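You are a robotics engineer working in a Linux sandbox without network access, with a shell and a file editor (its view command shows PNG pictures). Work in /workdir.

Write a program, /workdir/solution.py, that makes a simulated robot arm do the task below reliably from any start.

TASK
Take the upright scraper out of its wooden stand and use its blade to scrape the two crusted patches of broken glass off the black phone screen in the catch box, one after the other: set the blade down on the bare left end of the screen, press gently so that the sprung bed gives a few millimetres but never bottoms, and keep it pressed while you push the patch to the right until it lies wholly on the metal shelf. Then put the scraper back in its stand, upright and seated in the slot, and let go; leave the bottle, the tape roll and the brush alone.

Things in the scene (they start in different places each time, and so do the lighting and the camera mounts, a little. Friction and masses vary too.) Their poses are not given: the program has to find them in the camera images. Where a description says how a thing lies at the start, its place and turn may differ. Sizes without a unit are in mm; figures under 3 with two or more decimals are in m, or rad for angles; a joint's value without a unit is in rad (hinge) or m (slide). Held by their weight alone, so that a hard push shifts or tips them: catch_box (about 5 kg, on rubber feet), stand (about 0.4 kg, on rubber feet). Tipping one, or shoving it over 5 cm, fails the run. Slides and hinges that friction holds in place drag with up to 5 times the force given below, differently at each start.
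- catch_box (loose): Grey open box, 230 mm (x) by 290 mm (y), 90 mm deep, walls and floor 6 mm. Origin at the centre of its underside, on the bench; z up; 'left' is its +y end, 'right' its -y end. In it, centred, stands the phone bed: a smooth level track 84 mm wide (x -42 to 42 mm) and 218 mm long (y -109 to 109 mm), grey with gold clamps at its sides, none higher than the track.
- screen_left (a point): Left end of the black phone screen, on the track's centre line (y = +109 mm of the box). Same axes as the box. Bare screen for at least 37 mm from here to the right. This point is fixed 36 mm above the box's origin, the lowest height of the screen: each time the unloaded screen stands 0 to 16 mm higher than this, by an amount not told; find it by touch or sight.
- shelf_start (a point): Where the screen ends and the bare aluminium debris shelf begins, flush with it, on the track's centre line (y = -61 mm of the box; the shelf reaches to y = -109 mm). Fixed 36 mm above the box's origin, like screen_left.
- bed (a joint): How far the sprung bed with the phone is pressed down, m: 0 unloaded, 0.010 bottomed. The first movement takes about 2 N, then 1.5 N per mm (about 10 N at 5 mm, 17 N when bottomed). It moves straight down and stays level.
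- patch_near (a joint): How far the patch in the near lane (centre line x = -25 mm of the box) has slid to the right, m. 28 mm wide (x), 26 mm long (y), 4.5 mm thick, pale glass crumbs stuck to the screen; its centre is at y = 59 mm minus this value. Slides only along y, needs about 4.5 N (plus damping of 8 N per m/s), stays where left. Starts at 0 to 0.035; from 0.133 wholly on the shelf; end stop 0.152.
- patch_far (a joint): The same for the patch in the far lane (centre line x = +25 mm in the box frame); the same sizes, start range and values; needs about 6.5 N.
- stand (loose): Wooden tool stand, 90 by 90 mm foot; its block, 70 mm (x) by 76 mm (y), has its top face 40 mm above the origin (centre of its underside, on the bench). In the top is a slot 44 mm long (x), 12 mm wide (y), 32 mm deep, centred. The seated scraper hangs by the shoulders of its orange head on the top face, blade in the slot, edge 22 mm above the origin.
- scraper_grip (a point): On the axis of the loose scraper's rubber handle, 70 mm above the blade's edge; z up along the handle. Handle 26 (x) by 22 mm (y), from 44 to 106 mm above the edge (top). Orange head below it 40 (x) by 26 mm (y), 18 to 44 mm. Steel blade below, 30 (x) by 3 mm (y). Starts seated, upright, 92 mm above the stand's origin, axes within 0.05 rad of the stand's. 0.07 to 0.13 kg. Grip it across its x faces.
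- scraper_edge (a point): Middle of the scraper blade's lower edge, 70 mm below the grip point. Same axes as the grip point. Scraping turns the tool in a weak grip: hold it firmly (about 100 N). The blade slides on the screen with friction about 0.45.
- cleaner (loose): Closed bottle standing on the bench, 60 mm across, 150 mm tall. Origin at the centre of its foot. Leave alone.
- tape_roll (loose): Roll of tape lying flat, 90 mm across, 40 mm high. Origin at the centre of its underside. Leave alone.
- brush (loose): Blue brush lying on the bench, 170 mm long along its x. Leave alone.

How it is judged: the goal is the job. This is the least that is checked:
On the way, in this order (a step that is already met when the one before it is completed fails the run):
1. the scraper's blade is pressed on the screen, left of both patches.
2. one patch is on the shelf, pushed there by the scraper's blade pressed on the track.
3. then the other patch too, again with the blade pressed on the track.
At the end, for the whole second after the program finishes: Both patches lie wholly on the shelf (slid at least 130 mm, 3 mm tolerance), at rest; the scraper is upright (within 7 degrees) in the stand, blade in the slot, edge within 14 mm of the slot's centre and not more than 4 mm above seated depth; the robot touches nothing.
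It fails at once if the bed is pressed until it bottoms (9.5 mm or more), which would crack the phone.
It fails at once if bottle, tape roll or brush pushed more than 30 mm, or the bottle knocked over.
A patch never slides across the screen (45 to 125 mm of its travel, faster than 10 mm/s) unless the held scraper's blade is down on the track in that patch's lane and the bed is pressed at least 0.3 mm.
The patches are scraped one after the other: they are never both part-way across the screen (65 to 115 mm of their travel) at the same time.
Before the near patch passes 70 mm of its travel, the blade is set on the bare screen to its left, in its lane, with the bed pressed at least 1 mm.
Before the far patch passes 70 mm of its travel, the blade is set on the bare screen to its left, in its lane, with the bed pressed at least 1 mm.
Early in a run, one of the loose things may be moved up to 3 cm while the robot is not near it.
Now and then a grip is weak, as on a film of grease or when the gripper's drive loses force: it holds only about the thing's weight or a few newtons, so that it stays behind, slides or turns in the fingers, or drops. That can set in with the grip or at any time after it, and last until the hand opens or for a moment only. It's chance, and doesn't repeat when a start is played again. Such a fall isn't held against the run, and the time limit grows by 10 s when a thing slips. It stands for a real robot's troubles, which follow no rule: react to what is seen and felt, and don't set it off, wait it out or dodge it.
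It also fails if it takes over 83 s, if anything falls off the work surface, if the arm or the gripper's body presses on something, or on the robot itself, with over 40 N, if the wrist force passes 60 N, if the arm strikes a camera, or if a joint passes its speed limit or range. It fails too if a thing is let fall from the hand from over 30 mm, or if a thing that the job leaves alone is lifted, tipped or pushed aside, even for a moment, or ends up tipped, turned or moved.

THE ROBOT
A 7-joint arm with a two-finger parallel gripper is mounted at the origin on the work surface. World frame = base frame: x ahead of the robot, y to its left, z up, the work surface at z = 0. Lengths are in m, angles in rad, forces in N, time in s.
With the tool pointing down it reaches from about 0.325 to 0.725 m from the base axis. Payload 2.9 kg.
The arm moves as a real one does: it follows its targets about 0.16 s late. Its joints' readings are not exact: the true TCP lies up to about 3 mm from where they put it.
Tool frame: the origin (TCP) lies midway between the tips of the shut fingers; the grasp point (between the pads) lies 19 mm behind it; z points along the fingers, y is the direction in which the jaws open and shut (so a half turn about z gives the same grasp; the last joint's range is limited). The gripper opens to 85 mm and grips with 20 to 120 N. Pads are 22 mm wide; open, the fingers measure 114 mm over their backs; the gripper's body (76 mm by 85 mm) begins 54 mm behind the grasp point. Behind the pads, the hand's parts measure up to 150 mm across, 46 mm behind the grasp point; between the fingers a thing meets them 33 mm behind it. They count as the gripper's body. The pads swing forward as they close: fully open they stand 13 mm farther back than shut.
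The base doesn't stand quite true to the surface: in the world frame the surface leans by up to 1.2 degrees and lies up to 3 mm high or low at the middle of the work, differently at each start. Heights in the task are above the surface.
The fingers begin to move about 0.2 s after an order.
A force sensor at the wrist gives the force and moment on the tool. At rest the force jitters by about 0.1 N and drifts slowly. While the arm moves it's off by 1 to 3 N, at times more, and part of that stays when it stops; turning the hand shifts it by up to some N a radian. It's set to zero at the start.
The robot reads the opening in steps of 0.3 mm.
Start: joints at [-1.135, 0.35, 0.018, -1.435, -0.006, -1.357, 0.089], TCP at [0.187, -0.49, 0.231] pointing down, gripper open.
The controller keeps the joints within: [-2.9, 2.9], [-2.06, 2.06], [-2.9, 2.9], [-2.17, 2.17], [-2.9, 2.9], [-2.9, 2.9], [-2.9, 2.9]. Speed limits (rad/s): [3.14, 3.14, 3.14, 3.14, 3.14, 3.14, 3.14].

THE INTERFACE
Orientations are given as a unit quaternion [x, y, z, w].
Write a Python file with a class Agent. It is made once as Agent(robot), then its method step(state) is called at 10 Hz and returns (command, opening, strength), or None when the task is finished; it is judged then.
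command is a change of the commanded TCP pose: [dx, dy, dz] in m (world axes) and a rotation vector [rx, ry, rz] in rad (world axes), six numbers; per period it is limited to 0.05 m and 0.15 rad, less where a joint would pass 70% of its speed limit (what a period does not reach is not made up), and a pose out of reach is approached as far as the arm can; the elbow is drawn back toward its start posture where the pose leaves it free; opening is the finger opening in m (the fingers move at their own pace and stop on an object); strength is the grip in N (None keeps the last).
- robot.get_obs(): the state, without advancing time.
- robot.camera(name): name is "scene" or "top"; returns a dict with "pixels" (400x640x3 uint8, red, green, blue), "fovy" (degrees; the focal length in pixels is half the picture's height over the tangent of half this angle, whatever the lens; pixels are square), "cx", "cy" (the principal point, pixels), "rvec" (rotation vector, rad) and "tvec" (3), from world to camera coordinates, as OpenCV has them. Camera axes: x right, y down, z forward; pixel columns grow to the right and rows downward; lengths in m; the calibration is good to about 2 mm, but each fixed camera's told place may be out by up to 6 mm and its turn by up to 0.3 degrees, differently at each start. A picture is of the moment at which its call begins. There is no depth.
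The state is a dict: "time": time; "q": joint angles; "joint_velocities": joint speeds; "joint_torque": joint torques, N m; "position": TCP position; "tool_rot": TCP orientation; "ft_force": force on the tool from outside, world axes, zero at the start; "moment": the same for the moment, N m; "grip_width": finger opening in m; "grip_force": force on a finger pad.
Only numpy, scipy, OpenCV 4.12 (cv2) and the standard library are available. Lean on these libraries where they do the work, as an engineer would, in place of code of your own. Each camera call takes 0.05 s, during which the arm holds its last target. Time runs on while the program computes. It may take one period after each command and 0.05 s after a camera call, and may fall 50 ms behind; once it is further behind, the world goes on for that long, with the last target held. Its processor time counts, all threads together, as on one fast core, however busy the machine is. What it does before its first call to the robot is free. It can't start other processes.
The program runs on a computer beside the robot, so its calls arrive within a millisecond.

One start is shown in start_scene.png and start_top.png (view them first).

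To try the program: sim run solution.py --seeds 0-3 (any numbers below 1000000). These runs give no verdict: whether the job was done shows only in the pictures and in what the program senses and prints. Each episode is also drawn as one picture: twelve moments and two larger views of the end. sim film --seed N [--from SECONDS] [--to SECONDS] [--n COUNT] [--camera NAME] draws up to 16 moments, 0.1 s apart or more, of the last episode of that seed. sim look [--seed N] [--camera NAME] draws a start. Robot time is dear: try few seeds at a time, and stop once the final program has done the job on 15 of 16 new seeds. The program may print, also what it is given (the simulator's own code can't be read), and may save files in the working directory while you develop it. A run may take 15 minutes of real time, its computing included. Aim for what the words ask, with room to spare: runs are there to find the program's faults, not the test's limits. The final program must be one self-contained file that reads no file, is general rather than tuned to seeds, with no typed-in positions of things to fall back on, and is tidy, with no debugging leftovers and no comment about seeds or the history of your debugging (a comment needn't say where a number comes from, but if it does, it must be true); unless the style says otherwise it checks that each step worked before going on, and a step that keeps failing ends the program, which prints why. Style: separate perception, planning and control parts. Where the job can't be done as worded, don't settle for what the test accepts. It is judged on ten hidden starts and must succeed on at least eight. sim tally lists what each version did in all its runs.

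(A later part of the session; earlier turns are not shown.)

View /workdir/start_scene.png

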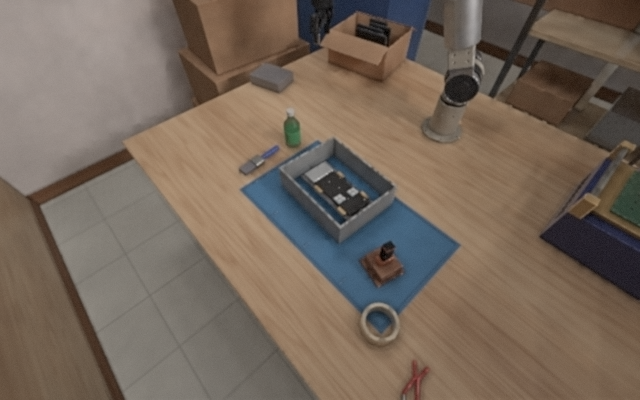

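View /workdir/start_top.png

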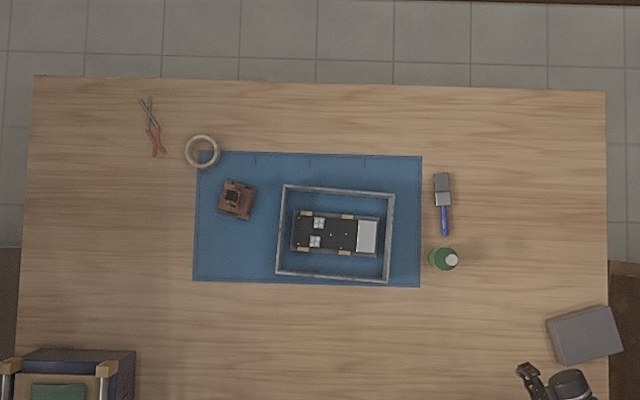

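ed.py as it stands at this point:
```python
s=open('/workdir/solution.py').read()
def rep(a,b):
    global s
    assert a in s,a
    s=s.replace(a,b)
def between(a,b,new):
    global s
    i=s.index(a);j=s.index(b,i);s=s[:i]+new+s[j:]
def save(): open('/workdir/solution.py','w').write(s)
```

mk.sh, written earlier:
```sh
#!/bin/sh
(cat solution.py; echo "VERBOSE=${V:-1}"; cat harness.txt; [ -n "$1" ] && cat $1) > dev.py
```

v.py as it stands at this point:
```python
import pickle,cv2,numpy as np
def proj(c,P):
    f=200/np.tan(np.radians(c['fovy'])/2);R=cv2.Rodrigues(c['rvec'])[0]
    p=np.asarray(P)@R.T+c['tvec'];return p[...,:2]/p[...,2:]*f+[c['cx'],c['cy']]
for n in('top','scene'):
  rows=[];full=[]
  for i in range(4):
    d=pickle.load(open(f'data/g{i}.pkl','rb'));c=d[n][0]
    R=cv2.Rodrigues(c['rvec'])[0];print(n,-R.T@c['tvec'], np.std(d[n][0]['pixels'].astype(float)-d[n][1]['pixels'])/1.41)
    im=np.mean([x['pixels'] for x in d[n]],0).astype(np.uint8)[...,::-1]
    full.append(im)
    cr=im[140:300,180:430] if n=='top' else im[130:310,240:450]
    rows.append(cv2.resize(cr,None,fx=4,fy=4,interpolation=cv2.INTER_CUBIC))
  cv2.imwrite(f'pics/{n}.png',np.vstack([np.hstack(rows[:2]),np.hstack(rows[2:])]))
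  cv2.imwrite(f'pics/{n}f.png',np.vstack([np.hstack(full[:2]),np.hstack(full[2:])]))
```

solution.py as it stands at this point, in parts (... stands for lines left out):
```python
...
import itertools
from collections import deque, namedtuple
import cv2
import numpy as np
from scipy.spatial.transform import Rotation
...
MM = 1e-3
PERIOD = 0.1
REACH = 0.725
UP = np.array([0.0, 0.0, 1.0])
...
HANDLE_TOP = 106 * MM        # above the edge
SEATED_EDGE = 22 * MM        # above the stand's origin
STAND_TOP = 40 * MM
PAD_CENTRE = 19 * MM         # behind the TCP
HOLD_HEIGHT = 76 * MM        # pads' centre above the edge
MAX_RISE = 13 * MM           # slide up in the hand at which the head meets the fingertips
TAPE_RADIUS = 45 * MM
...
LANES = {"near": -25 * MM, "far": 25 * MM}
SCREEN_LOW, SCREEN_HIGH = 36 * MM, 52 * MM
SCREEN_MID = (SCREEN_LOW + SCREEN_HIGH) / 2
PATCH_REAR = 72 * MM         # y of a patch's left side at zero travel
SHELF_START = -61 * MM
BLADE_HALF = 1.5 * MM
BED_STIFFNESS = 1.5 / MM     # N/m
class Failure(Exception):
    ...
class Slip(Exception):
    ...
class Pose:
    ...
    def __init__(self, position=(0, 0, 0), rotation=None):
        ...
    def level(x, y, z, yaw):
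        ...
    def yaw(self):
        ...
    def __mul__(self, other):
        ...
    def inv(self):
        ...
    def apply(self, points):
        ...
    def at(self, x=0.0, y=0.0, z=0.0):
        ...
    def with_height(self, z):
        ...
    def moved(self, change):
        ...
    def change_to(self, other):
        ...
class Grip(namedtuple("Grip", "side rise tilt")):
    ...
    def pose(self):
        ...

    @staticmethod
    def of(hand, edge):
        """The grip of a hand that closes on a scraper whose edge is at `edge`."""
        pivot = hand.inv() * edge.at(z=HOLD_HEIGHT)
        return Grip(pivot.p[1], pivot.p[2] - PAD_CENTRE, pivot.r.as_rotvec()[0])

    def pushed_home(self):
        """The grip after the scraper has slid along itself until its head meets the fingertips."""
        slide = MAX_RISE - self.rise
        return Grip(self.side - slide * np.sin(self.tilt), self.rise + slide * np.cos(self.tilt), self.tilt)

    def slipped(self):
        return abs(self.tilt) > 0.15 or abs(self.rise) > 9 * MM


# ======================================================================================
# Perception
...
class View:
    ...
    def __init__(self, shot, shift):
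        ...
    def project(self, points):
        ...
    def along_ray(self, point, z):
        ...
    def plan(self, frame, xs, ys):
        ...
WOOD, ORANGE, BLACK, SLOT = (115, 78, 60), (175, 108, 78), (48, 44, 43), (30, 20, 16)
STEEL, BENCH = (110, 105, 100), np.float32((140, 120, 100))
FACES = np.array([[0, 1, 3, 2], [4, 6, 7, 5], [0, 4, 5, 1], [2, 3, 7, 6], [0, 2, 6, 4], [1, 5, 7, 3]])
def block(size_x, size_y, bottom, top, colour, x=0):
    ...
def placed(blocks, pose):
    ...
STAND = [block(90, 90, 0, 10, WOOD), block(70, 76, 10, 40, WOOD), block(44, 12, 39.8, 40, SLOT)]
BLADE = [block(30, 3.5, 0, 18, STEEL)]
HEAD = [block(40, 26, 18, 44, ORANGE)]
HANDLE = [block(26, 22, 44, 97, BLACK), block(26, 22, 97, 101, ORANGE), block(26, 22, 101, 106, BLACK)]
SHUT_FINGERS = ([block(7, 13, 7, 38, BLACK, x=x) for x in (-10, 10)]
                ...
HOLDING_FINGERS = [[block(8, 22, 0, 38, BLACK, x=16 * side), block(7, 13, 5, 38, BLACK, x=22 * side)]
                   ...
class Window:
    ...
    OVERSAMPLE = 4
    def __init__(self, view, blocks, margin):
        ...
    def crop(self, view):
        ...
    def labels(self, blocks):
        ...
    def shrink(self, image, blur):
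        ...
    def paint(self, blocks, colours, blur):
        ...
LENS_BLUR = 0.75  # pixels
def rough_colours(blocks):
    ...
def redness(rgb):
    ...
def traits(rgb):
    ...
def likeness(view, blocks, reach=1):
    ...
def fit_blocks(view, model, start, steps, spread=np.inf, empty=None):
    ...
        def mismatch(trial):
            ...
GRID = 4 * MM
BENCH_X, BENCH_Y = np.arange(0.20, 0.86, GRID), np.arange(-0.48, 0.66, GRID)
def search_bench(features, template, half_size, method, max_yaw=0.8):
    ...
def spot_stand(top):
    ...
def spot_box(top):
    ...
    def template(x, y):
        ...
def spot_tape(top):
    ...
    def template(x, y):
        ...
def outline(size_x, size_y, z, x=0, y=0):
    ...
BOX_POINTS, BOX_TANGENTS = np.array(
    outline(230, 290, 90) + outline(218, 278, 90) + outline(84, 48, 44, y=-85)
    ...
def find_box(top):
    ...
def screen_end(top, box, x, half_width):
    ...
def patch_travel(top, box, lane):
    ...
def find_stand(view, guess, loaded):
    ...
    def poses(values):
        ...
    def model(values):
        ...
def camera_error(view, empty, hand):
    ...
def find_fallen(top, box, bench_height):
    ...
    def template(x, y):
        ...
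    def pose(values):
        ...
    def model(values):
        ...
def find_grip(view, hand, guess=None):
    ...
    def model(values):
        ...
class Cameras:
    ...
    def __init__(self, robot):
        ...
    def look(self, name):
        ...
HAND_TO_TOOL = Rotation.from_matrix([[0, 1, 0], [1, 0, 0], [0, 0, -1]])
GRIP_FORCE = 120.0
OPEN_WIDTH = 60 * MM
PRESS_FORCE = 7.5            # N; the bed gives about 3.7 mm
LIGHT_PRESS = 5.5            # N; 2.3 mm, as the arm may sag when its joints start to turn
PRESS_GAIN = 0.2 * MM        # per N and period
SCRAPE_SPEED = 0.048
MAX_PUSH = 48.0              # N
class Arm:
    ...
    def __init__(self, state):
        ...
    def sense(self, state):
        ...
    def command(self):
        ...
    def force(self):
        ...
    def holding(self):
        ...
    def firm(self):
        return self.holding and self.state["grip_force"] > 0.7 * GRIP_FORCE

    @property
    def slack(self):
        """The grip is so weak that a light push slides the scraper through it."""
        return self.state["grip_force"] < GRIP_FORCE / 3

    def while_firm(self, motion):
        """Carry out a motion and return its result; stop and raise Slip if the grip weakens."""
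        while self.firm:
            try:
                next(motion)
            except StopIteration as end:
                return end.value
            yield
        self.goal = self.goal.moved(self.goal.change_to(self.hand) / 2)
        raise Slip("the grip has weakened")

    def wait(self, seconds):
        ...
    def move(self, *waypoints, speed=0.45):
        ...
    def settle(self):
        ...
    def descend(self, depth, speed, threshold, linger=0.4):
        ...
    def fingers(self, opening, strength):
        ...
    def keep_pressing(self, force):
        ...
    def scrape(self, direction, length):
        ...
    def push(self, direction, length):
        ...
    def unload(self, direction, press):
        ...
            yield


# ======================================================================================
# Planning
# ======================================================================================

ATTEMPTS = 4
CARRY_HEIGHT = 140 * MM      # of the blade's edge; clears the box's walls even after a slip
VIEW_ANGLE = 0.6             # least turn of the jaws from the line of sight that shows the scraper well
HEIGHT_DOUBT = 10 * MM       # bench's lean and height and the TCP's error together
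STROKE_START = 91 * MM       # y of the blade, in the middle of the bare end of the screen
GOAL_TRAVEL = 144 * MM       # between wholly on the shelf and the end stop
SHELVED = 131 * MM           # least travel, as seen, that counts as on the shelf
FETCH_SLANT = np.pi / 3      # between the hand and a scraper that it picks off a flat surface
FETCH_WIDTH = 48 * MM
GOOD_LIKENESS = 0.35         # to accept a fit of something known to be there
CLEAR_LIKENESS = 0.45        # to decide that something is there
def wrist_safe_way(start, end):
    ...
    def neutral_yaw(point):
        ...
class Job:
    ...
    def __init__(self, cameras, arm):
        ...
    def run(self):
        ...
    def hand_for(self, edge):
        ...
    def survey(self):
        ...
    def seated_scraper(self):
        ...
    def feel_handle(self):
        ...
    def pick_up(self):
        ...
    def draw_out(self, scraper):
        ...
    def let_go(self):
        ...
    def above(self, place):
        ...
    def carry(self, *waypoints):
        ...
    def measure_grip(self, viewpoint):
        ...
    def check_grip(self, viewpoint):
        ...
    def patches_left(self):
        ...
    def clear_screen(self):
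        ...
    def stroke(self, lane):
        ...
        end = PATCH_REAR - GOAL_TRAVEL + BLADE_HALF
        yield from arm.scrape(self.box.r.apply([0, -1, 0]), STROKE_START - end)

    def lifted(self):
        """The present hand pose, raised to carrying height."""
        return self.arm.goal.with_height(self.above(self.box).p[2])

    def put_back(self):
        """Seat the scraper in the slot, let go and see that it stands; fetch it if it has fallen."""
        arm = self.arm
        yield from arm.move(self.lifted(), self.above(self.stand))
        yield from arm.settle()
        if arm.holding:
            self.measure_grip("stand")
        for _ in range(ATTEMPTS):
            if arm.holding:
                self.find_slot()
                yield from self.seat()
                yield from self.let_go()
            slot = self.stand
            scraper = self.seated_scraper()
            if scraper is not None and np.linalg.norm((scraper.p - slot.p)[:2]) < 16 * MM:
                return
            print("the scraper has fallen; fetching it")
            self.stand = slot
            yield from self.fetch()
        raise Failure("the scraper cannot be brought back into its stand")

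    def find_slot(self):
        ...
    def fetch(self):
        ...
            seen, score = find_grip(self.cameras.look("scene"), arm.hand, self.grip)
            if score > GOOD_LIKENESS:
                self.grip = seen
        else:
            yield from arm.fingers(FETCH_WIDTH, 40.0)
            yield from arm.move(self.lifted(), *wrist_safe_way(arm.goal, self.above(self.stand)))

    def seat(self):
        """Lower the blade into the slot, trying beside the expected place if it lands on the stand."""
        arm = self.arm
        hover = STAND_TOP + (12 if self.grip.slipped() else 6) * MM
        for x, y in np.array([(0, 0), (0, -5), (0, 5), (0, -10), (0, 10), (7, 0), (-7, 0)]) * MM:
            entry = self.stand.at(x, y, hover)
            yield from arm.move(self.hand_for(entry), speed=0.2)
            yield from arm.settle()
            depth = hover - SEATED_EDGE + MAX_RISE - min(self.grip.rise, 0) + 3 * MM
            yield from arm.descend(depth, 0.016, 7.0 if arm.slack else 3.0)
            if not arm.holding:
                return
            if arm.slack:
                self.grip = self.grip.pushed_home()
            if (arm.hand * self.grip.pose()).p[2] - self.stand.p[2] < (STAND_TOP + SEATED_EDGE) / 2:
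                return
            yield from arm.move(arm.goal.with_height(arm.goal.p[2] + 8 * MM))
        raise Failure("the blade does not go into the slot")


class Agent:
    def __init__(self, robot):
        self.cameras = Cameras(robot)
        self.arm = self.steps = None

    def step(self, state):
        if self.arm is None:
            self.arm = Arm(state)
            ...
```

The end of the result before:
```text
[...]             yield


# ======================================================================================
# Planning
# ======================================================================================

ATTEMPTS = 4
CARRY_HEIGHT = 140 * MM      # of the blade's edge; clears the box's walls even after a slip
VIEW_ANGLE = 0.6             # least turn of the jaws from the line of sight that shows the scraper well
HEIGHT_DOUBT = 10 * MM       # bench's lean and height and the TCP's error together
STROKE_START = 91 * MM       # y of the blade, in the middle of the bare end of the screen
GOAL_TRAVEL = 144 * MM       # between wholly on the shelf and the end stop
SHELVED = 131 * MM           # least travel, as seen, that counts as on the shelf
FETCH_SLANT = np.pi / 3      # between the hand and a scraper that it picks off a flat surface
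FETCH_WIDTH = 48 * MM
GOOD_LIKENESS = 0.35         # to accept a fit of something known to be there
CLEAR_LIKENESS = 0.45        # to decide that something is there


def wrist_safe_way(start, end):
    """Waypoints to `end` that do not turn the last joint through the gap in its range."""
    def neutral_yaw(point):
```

```bash
cd /workdir; python3 - <<'E'
from ed import *
between("    def pushed_home","    def slipped","")
between("    @property\n    def slack","    def while_firm","")
between("    def seat(self)","class Agent",'''    def seat(self):
        """Lower the blade into the slot, trying beside the expected place if it lands on the stand."""
        arm = self.arm
        offsets = deque(np.array([(0, 0), (0, -5), (0, 5), (0, -10), (0, 10), (7, 0), (-7, 0)]) * MM)
        for _ in range(len(offsets) + 1):
            hover = STAND_TOP + (12 if self.grip.slipped() else 6) * MM
            yield from arm.move(self.hand_for(self.stand.at(*offsets[0], hover)), speed=0.2)
            yield from arm.settle()
            yield from arm.descend(hover - SEATED_EDGE + MAX_RISE, 0.016, 3.0 if arm.firm else 1.5)
            edge_height = (arm.hand * self.grip.pose()).p[2] - self.stand.p[2]
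            if edge_height < (STAND_TOP + SEATED_EDGE) / 2 or not arm.holding:
                return
            believed = self.grip
            if arm.firm:
                yield from arm.move(arm.goal.with_height(arm.goal.p[2] + 8 * MM))
            else:
                yield from self.inspect_over_stand()   # it may have slid since the last look
            if abs(self.grip.rise - believed.rise) < 6 * MM:
                offsets.rotate(-1)
        raise Failure("the blade does not go into the slot")


''')
rep('''        yield from arm.move(self.lifted(), self.above(self.stand))
        yield from arm.settle()
        if arm.holding:
            self.measure_grip("stand")
''','''        yield from self.inspect_over_stand()
''')
rep('''    def put_back(self):''','''    def inspect_over_stand(self):
        """Go over the stand, whatever the state of the grip, and look at the scraper in the hand."""
        yield from self.arm.move(self.lifted(), self.above(self.stand))
        yield from self.arm.settle()
        if self.arm.holding:
            self.measure_grip("stand")

    def put_back(self):''')
save()
E
./mk.sh inj.txt; sim run dev.py --seeds 24,19 | grep -v "patch_travel\|find_box\|find_stand"
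```

```text
seed 24: ran (66.26 s, 2.96 s of it while the program computed)
  peaks (forces smoothed over 0.04 s; joint_speed as a share of its limit): {'wrist_N': 16.05, 'joint_speed': 0.41}
  printed:
    the grip has weakened; seating the scraper to grip it anew
    done: both patches are on the shelf and the scraper is back in its stand
    name 158_920 shifts {'scene': array([ 1.9, -1.5, -1.4]), 'top': array([ 8.1, -4.8,  0. ])}
      4.3 camera_error [ 1.9 -1.5 -1.4]
      7.3 descend -> True hand [541.1 274.3 131.3] F [-0.1  0.1  5.2]
     10.4 descend -> False hand [542.8 274.3  82.6] F [-0.6 -0.1  0.1]
     13.0 find_grip Grip(-0.1,1.1,1.6deg) 0.5665
     14.8 find_grip Grip(-0.0,0.5,1.0deg) 0.6099
     18.1 descend -> True hand [474.   42.3 106.9] F [-0.5  0.8  2.6]
     20.2 scrape: INJECT
     20.5 scrape: WEAK 12 z 103 tag scrape
     23.9 find_grip Grip(-0.3,-1.4,19.7deg) 0.6748
     27.8 descend -> True hand [540.8 270.   82.2] F [-1.1  0.2  7.9]
     32.5 descend -> False hand [545.8 275.5  82.2] F [-0.1  0.1 -0. ]
     35.2 find_grip Grip(-0.1,1.3,1.5deg) 0.5845
     37.0 find_grip Grip(-0.2,-0.1,1.3deg) 0.5618
     39.8 descend -> True hand [474.1  43.2 107.2] F [-0.3 -0.1  2.2]
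     45.0 scrape -> None maxFz 9.5 minFz 4.8 maxFxy 12.9 t 5.2
     47.2 find_grip Grip(-0.2,-0.2,2.0deg) 0.5898
     50.0 descend -> True hand [524.   43.5 107.5] F [-0.2  0.4  2.7]
     55.5 scrape -> None maxFz 9.4 minFz 5.6 maxFxy 14.5 t 5.5
     57.6 find_grip Grip(-0.2,-0.1,2.0deg) 0.5780
     59.6 find_grip Grip(-0.1,1.5,1.3deg) 0.5815
     63.0 descend -> True hand [542.2 275.2  82.3] F [-0.5  0.6  6.7]
seed 19: ran (79.59 s, 3.14 s of it while the program computed)
  peaks (forces smoothed over 0.04 s; joint_speed as a share of its limit): {'wrist_N': 15.75, 'joint_speed': 0.43}
  printed:
    the grip has weakened; seating the scraper to grip it anew
    the grip has weakened; seating the scraper to grip it anew
    the grip has weakened; seating the scraper to grip it anew
    done: both patches are on the shelf and the scraper is back in its stand
    name 171_632 shifts {'scene': array([ 4.1, -1.5, -4. ]), 'top': array([-1.3, -1.5, -0. ])}
      4.3 camera_error [ 4.1 -1.5 -4. ]
      8.0 descend -> True hand [399.4 256.8 127.4] F [-0.7  0.   8. ]
     11.2 descend -> False hand [397.5 256.   78.5] F [-0.1 -0.2  0.1]
     13.0 scrape: WEAK 49 z 140 tag 
     14.4 find_grip Grip(-0.0,-0.2,0.2deg) 0.6737
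     17.6 descend -> True hand [400.5 256.1  78. ] F [-0.5 -0.1  1.7]
     22.1 descend -> False hand [400.9 255.9  77.7] F [ 0.3 -0.5 -0.2]
     24.0 scrape: INJECT
     24.3 scrape: WEAK 6 z 192 tag settle
     25.4 find_grip Grip(-0.1,-0.2,1.1deg) 0.6610
     28.9 descend -> True hand [400.1 256.2  77.5] F [-1.2 -0.5 11.2]
     33.4 descend -> False hand [400.5 256.2  77.8] F [-0.1 -0.2 -0.1]
     35.2 scrape: WEAK 49 z 139 tag 
     36.4 find_grip Grip(-0.2,-4.3,1.0deg) 0.7122
     39.6 descend -> True hand [400.2 256.1  81. ] F [-1.7 -0.9 12.7]
     44.1 descend -> False hand [400.4 256.4  77.9] F [ 0.1 -0.1 -0. ]
     46.7 find_grip Grip(-0.2,-0.6,0.8deg) 0.6772
     48.6 find_grip Grip(0.0,-0.6,1.9deg) 0.6087
     52.5 descend -> True hand [579.3 136.5  98.3] F [-0.9  0.3  3.4]
     57.9 scrape -> None maxFz 9.9 minFz 5.8 maxFxy 14.4 t 5.4
     60.1 find_grip Grip(0.2,1.0,2.5deg) 0.5952
     63.2 descend -> True hand [628.2 121.4  98.6] F [-0.4  0.6  3. ]
     68.6 scrape -> None maxFz 10.0 minFz 6.1 maxFxy 14.4 t 5.4
     71.0 find_grip Grip(0.0,0.4,2.7deg) 0.5837
     73.0 find_grip Grip(-0.1,-0.9,0.5deg) 0.6581
     76.3 descend -> True hand [400.6 256.   78. ] F [-1.  -0.1  7.8]
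seed 19 drawn, picture: /workdir/pics/film_73_19.png
seed 24 drawn, picture: /workdir/pics/film_73_24.png
2 run
```

```bash
cd /workdir; sed -i 's/^ATTEMPTS = 4/ATTEMPTS = 5/' solution.py; awk 'length>120' solution.py; sim run solution.py --seeds 1000-1007
```

```text
seed 1000: ran (48.77 s, 2.07 s of it while the program computed)
  peaks (forces smoothed over 0.04 s; joint_speed as a share of its limit): {'wrist_N': 16.35, 'joint_speed': 0.41}
  printed:
    done: both patches are on the shelf and the scraper is back in its stand
seed 1001: ran (46.62 s, 1.92 s of it while the program computed)
  peaks (forces smoothed over 0.04 s; joint_speed as a share of its limit): {'wrist_N': 16.66, 'joint_speed': 0.43}
  printed:
    done: both patches are on the shelf and the scraper is back in its stand
seed 1002: ran (49.43 s, 2.02 s of it while the program computed)
  peaks (forces smoothed over 0.04 s; joint_speed as a share of its limit): {'wrist_N': 16.29, 'joint_speed': 0.39}
  printed:
    done: both patches are on the shelf and the scraper is back in its stand
seed 1003: ran (47.06 s, 1.76 s of it while the program computed)
  peaks (forces smoothed over 0.04 s; joint_speed as a share of its limit): {'wrist_N': 16.63, 'joint_speed': 0.42}
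  printed:
    done: both patches are on the shelf and the scraper is back in its stand
seed 1004: ran (48.38 s, 1.68 s of it while the program computed)
  peaks (forces smoothed over 0.04 s; joint_speed as a share of its limit): {'wrist_N': 15.79, 'joint_speed': 0.41}
  printed:
    done: both patches are on the shelf and the scraper is back in its stand
seed 1005: ran (46.72 s, 1.62 s of it while the program computed)
  peaks (forces smoothed over 0.04 s; joint_speed as a share of its limit): {'wrist_N': 15.45, 'joint_speed': 0.41}
  printed:
    done: both patches are on the shelf and the scraper is back in its stand
seed 1006: ran (52.3 s, 1.75 s of it while the program computed)
  peaks (forces smoothed over 0.04 s; joint_speed as a share of its limit): {'wrist_N': 15.2, 'joint_speed': 0.5}
  printed:
    the scraper did not come along; gripping again
    done: both patches are on the shelf and the scraper is back in its stand
seed 1007: ran (49.44 s, 1.74 s of it while the program computed)
  peaks (forces smoothed over 0.04 s; joint_speed as a share of its limit): {'wrist_N': 15.95, 'joint_speed': 0.41}
  printed:
    done: both patches are on the shelf and the scraper is back in its stand
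seed 1000 drawn, picture: /workdir/pics/film_81_1000.png
seed 1001 drawn, picture: /workdir/pics/film_81_1001.png
seed 1002 drawn, picture: /workdir/pics/film_81_1002.png
seed 1003 drawn, picture: /workdir/pics/film_81_1003.png
seed 1004 drawn, picture: /workdir/pics/film_81_1004.png
seed 1005 drawn, picture: /workdir/pics/film_81_1005.png
seed 1006 drawn, picture: /workdir/pics/film_81_1006.png
seed 1007 drawn, picture: /workdir/pics/film_81_1007.png
8 run
```

```bash
cd /workdir; sim run solution.py --seeds 1008-1015 | grep -v drawn; python3 - <<'E'
import cv2,glob,numpy as np
I=[]
for s in range(1000,1016):
    im=cv2.imread(glob.glob(f'pics/film_*_{s}.png')[0]);t=im[675:,:600];sc=im[675:,600:]
    a=cv2.resize(t[150:350,100:460],None,fx=1.8,fy=1.8,interpolation=cv2.INTER_CUBIC);b=cv2.resize(sc[200:400,330:530],None,fx=1.8,fy=1.8,interpolation=cv2.INTER_CUBIC)
    x=np.hstack([a,b]);cv2.putText(x,str(s),(5,20),0,.7,(255,255,255),2);I.append(x)
for k,n in((0,'a'),(8,'b')): cv2.imwrite(f'pics/{n}.png',np.vstack([np.hstack(I[i:i+2]) for i in range(k,k+8,2)]))
E
sim tally | tail -8
```

View /workdir/pics/a.png

View /workdir/pics/b.png

```text
seed 1008: ran (64.52 s, 2.22 s of it while the program computed)
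  peaks (forces smoothed over 0.04 s; joint_speed as a share of its limit): {'wrist_N': 16.43, 'joint_speed': 0.39}
  printed:
    the scraper did not come along; gripping again
    the grip has weakened; seating the scraper to grip it anew
    done: both patches are on the shelf and the scraper is back in its stand
seed 1009: ran (46.46 s, 1.86 s of it while the program computed)
  peaks (forces smoothed over 0.04 s; joint_speed as a share of its limit): {'wrist_N': 15.39, 'joint_speed': 0.42}
  printed:
    done: both patches are on the shelf and the scraper is back in its stand
seed 1010: ran (48.9 s, 2.2 s of it while the program computed)
  peaks (forces smoothed over 0.04 s; joint_speed as a share of its limit): {'wrist_N': 15.23, 'joint_speed': 0.41}
  printed:
    done: both patches are on the shelf and the scraper is back in its stand
seed 1011: ran (48.18 s, 1.77 s of it while the program computed)
  peaks (forces smoothed over 0.04 s; joint_speed as a share of its limit): {'wrist_N': 15.62, 'joint_speed': 0.42}
  printed:
    done: both patches are on the shelf and the scraper is back in its stand
seed 1012: ran (48.15 s, 1.65 s of it while the program computed)
  peaks (forces smoothed over 0.04 s; joint_speed as a share of its limit): {'wrist_N': 16.57, 'joint_speed': 0.4}
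  printed:
    done: both patches are on the shelf and the scraper is back in its stand
seed 1013: ran (45.63 s, 1.52 s of it while the program computed)
  peaks (forces smoothed over 0.04 s; joint_speed as a share of its limit): {'wrist_N': 16.64, 'joint_speed': 0.43}
  printed:
    done: both patches are on the shelf and the scraper is back in its stand
seed 1014: ran (46.72 s, 1.72 s of it while the program computed)
  peaks (forces smoothed over 0.04 s; joint_speed as a share of its limit): {'wrist_N': 16.27, 'joint_speed': 0.42}
  printed:
    done: both patches are on the shelf and the scraper is back in its stand
seed 1015: ran (46.88 s, 1.38 s of it while the program computed)
  peaks (forces smoothed over 0.04 s; joint_speed as a share of its limit): {'wrist_N': 16.49, 'joint_speed': 0.42}
  printed:
    done: both patches are on the shelf and the scraper is back in its stand
8 run
version 8, dev.py: 4 runs, on seeds 19,22-24; peak wrist force 17 N, highest fall 19 mm, largest shift of a thing to be left alone 0 mm
version 9, dev.py: 8 runs, on seeds 18-25; peak wrist force 11 N, highest fall 100 mm, largest shift of a thing to be left alone 0 mm
version 10, dev.py: 3 runs, on seeds 19-20,25; peak wrist force 34 N, highest fall 118 mm, largest shift of a thing to be left alone 5 mm
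version 11, dev.py: 3 runs, on seeds 20,22-23; peak wrist force 17 N, highest fall 118 mm, largest shift of a thing to be left alone 3 mm
version 12, dev.py: 3 runs, on seeds 18,21,23; peak wrist force 16 N, highest fall 96 mm, largest shift of a thing to be left alone 0 mm
version 13, dev.py: 2 runs, on seeds 19,24; peak wrist force 15 N, highest fall 0 mm, largest shift of a thing to be left alone 0 mm
version 14, dev.py: 2 runs, on seeds 19,24; peak wrist force 16 N, highest fall 0 mm, largest shift of a thing to be left alone 0 mm
version 15, solution.py as it stands: 16 runs, on seeds 1000-1015; peak wrist force 17 N, highest fall 0 mm, largest shift of a thing to be left alone 0 mm
```

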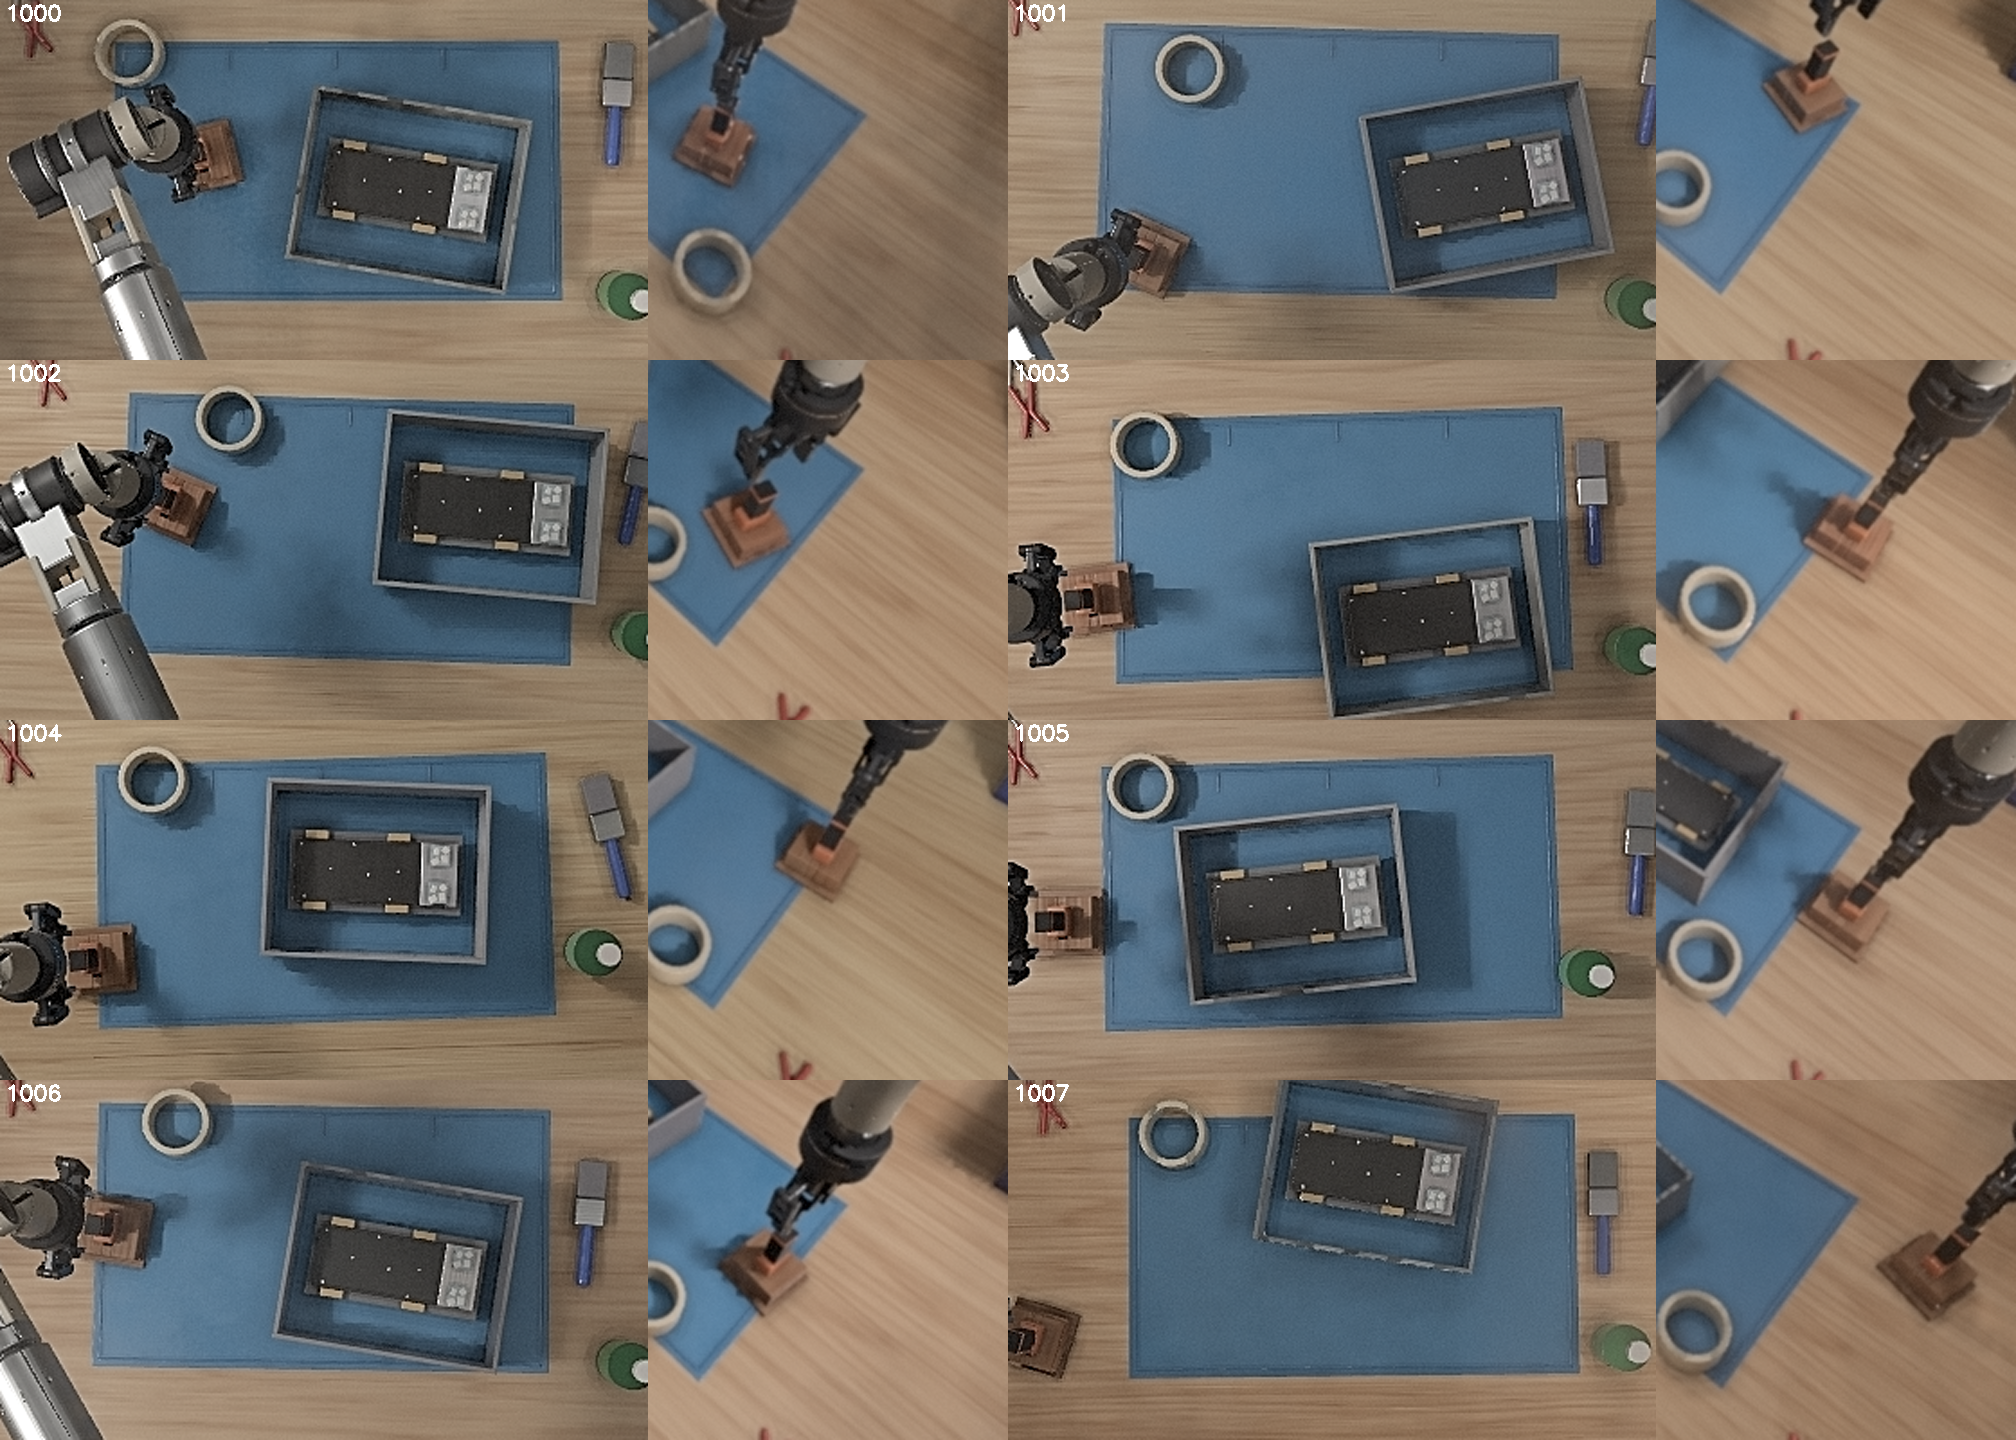

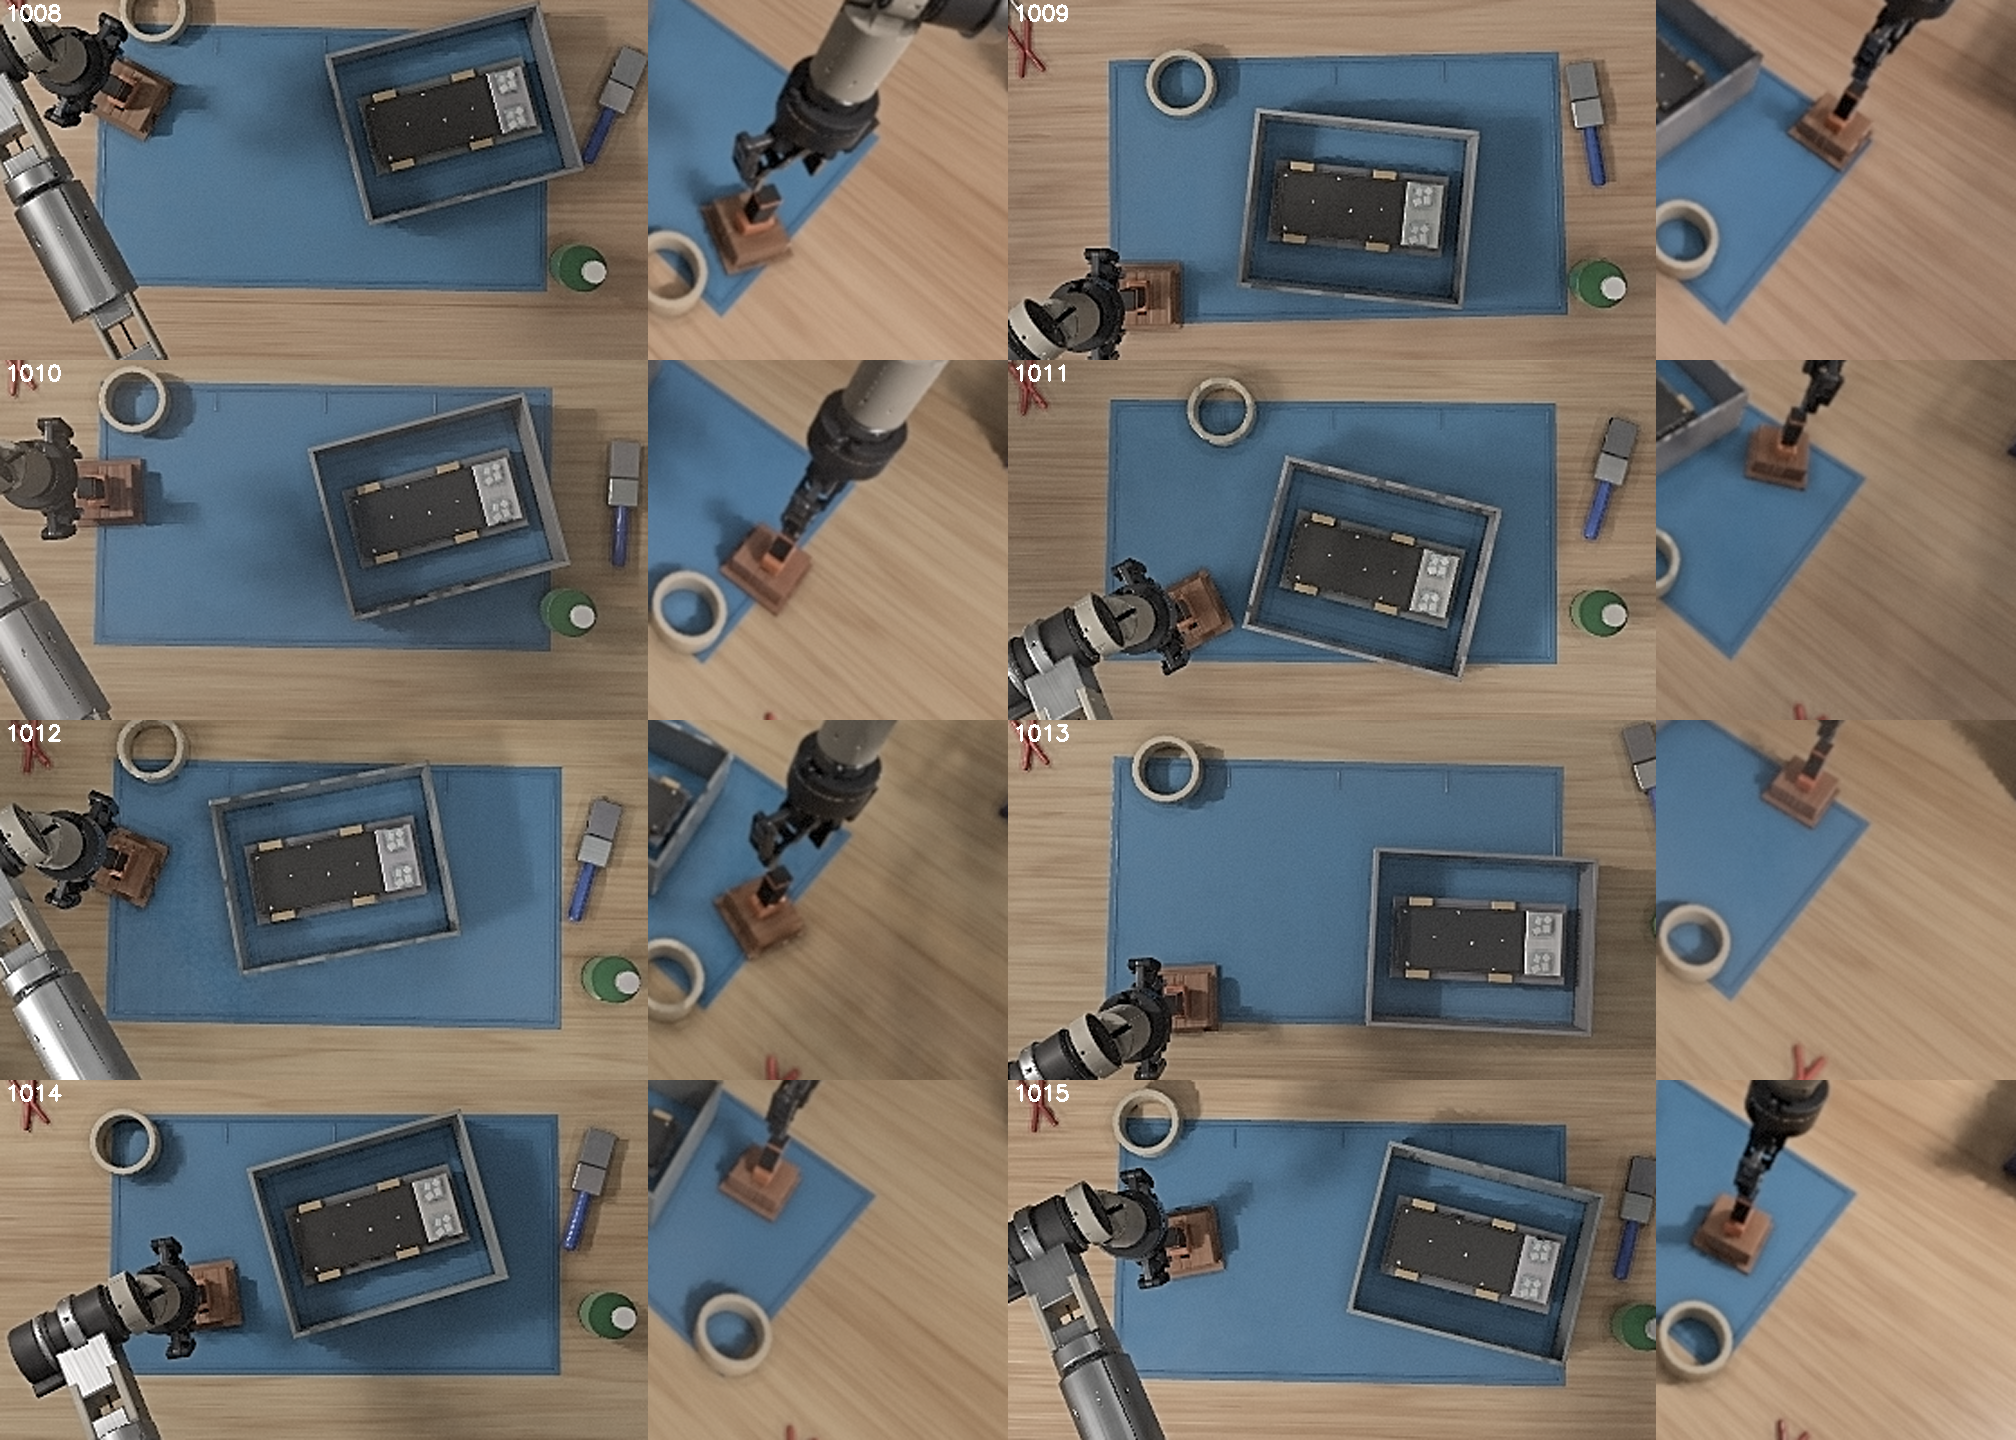

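```bash
cd /workdir; sim tally; mkdir -p dev && mv t?.py tl.py st.py v.py v2.py per.py rf.py ex.py ed.py lib.py grab.py dev.py mk.sh *.txt data drops dev/; rm -rf __pycache__; ls; grep -n -i "seed\|open(\|pickle" solution.py
```

```text
versions 1-3: 21 runs
version 4, dev.py: 1 runs, on seeds 1; peak wrist force 1 N, highest fall 0 mm, largest shift of a thing to be left alone 0 mm
version 5, dev.py: 6 runs, on seeds 3-8; peak wrist force 16 N, highest fall 0 mm, largest shift of a thing to be left alone 0 mm
version 6, dev.py: 10 runs, on seeds 4,9-17; peak wrist force 16 N, highest fall 33 mm, largest shift of a thing to be left alone 0 mm
version 7, dev.py: 10 runs, on seeds 16-25; peak wrist force 17 N, highest fall 0 mm, largest shift of a thing to be left alone 0 mm
version 8, dev.py: 4 runs, on seeds 19,22-24; peak wrist force 17 N, highest fall 19 mm, largest shift of a thing to be left alone 0 mm
version 9, dev.py: 8 runs, on seeds 18-25; peak wrist force 11 N, highest fall 100 mm, largest shift of a thing to be left alone 0 mm
version 10, dev.py: 3 runs, on seeds 19-20,25; peak wrist force 34 N, highest fall 118 mm, largest shift of a thing to be left alone 5 mm
version 11, dev.py: 3 runs, on seeds 20,22-23; peak wrist force 17 N, highest fall 118 mm, largest shift of a thing to be left alone 3 mm
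version 12, dev.py: 3 runs, on seeds 18,21,23; peak wrist force 16 N, highest fall 96 mm, largest shift of a thing to be left alone 0 mm
version 13, dev.py: 2 runs, on seeds 19,24; peak wrist force 15 N, highest fall 0 mm, largest shift of a thing to be left alone 0 mm
version 14, dev.py: 2 runs, on seeds 19,24; peak wrist force 16 N, highest fall 0 mm, largest shift of a thing to be left alone 0 mm
version 15, solution.py as it stands: 16 runs, on seeds 1000-1015; peak wrist force 17 N, highest fall 0 mm, largest shift of a thing to be left alone 0 mm
dev
pics
solution.py
start_scene.png
start_top.png
mv: cannot stat 'tl.py': No such file or directory
```

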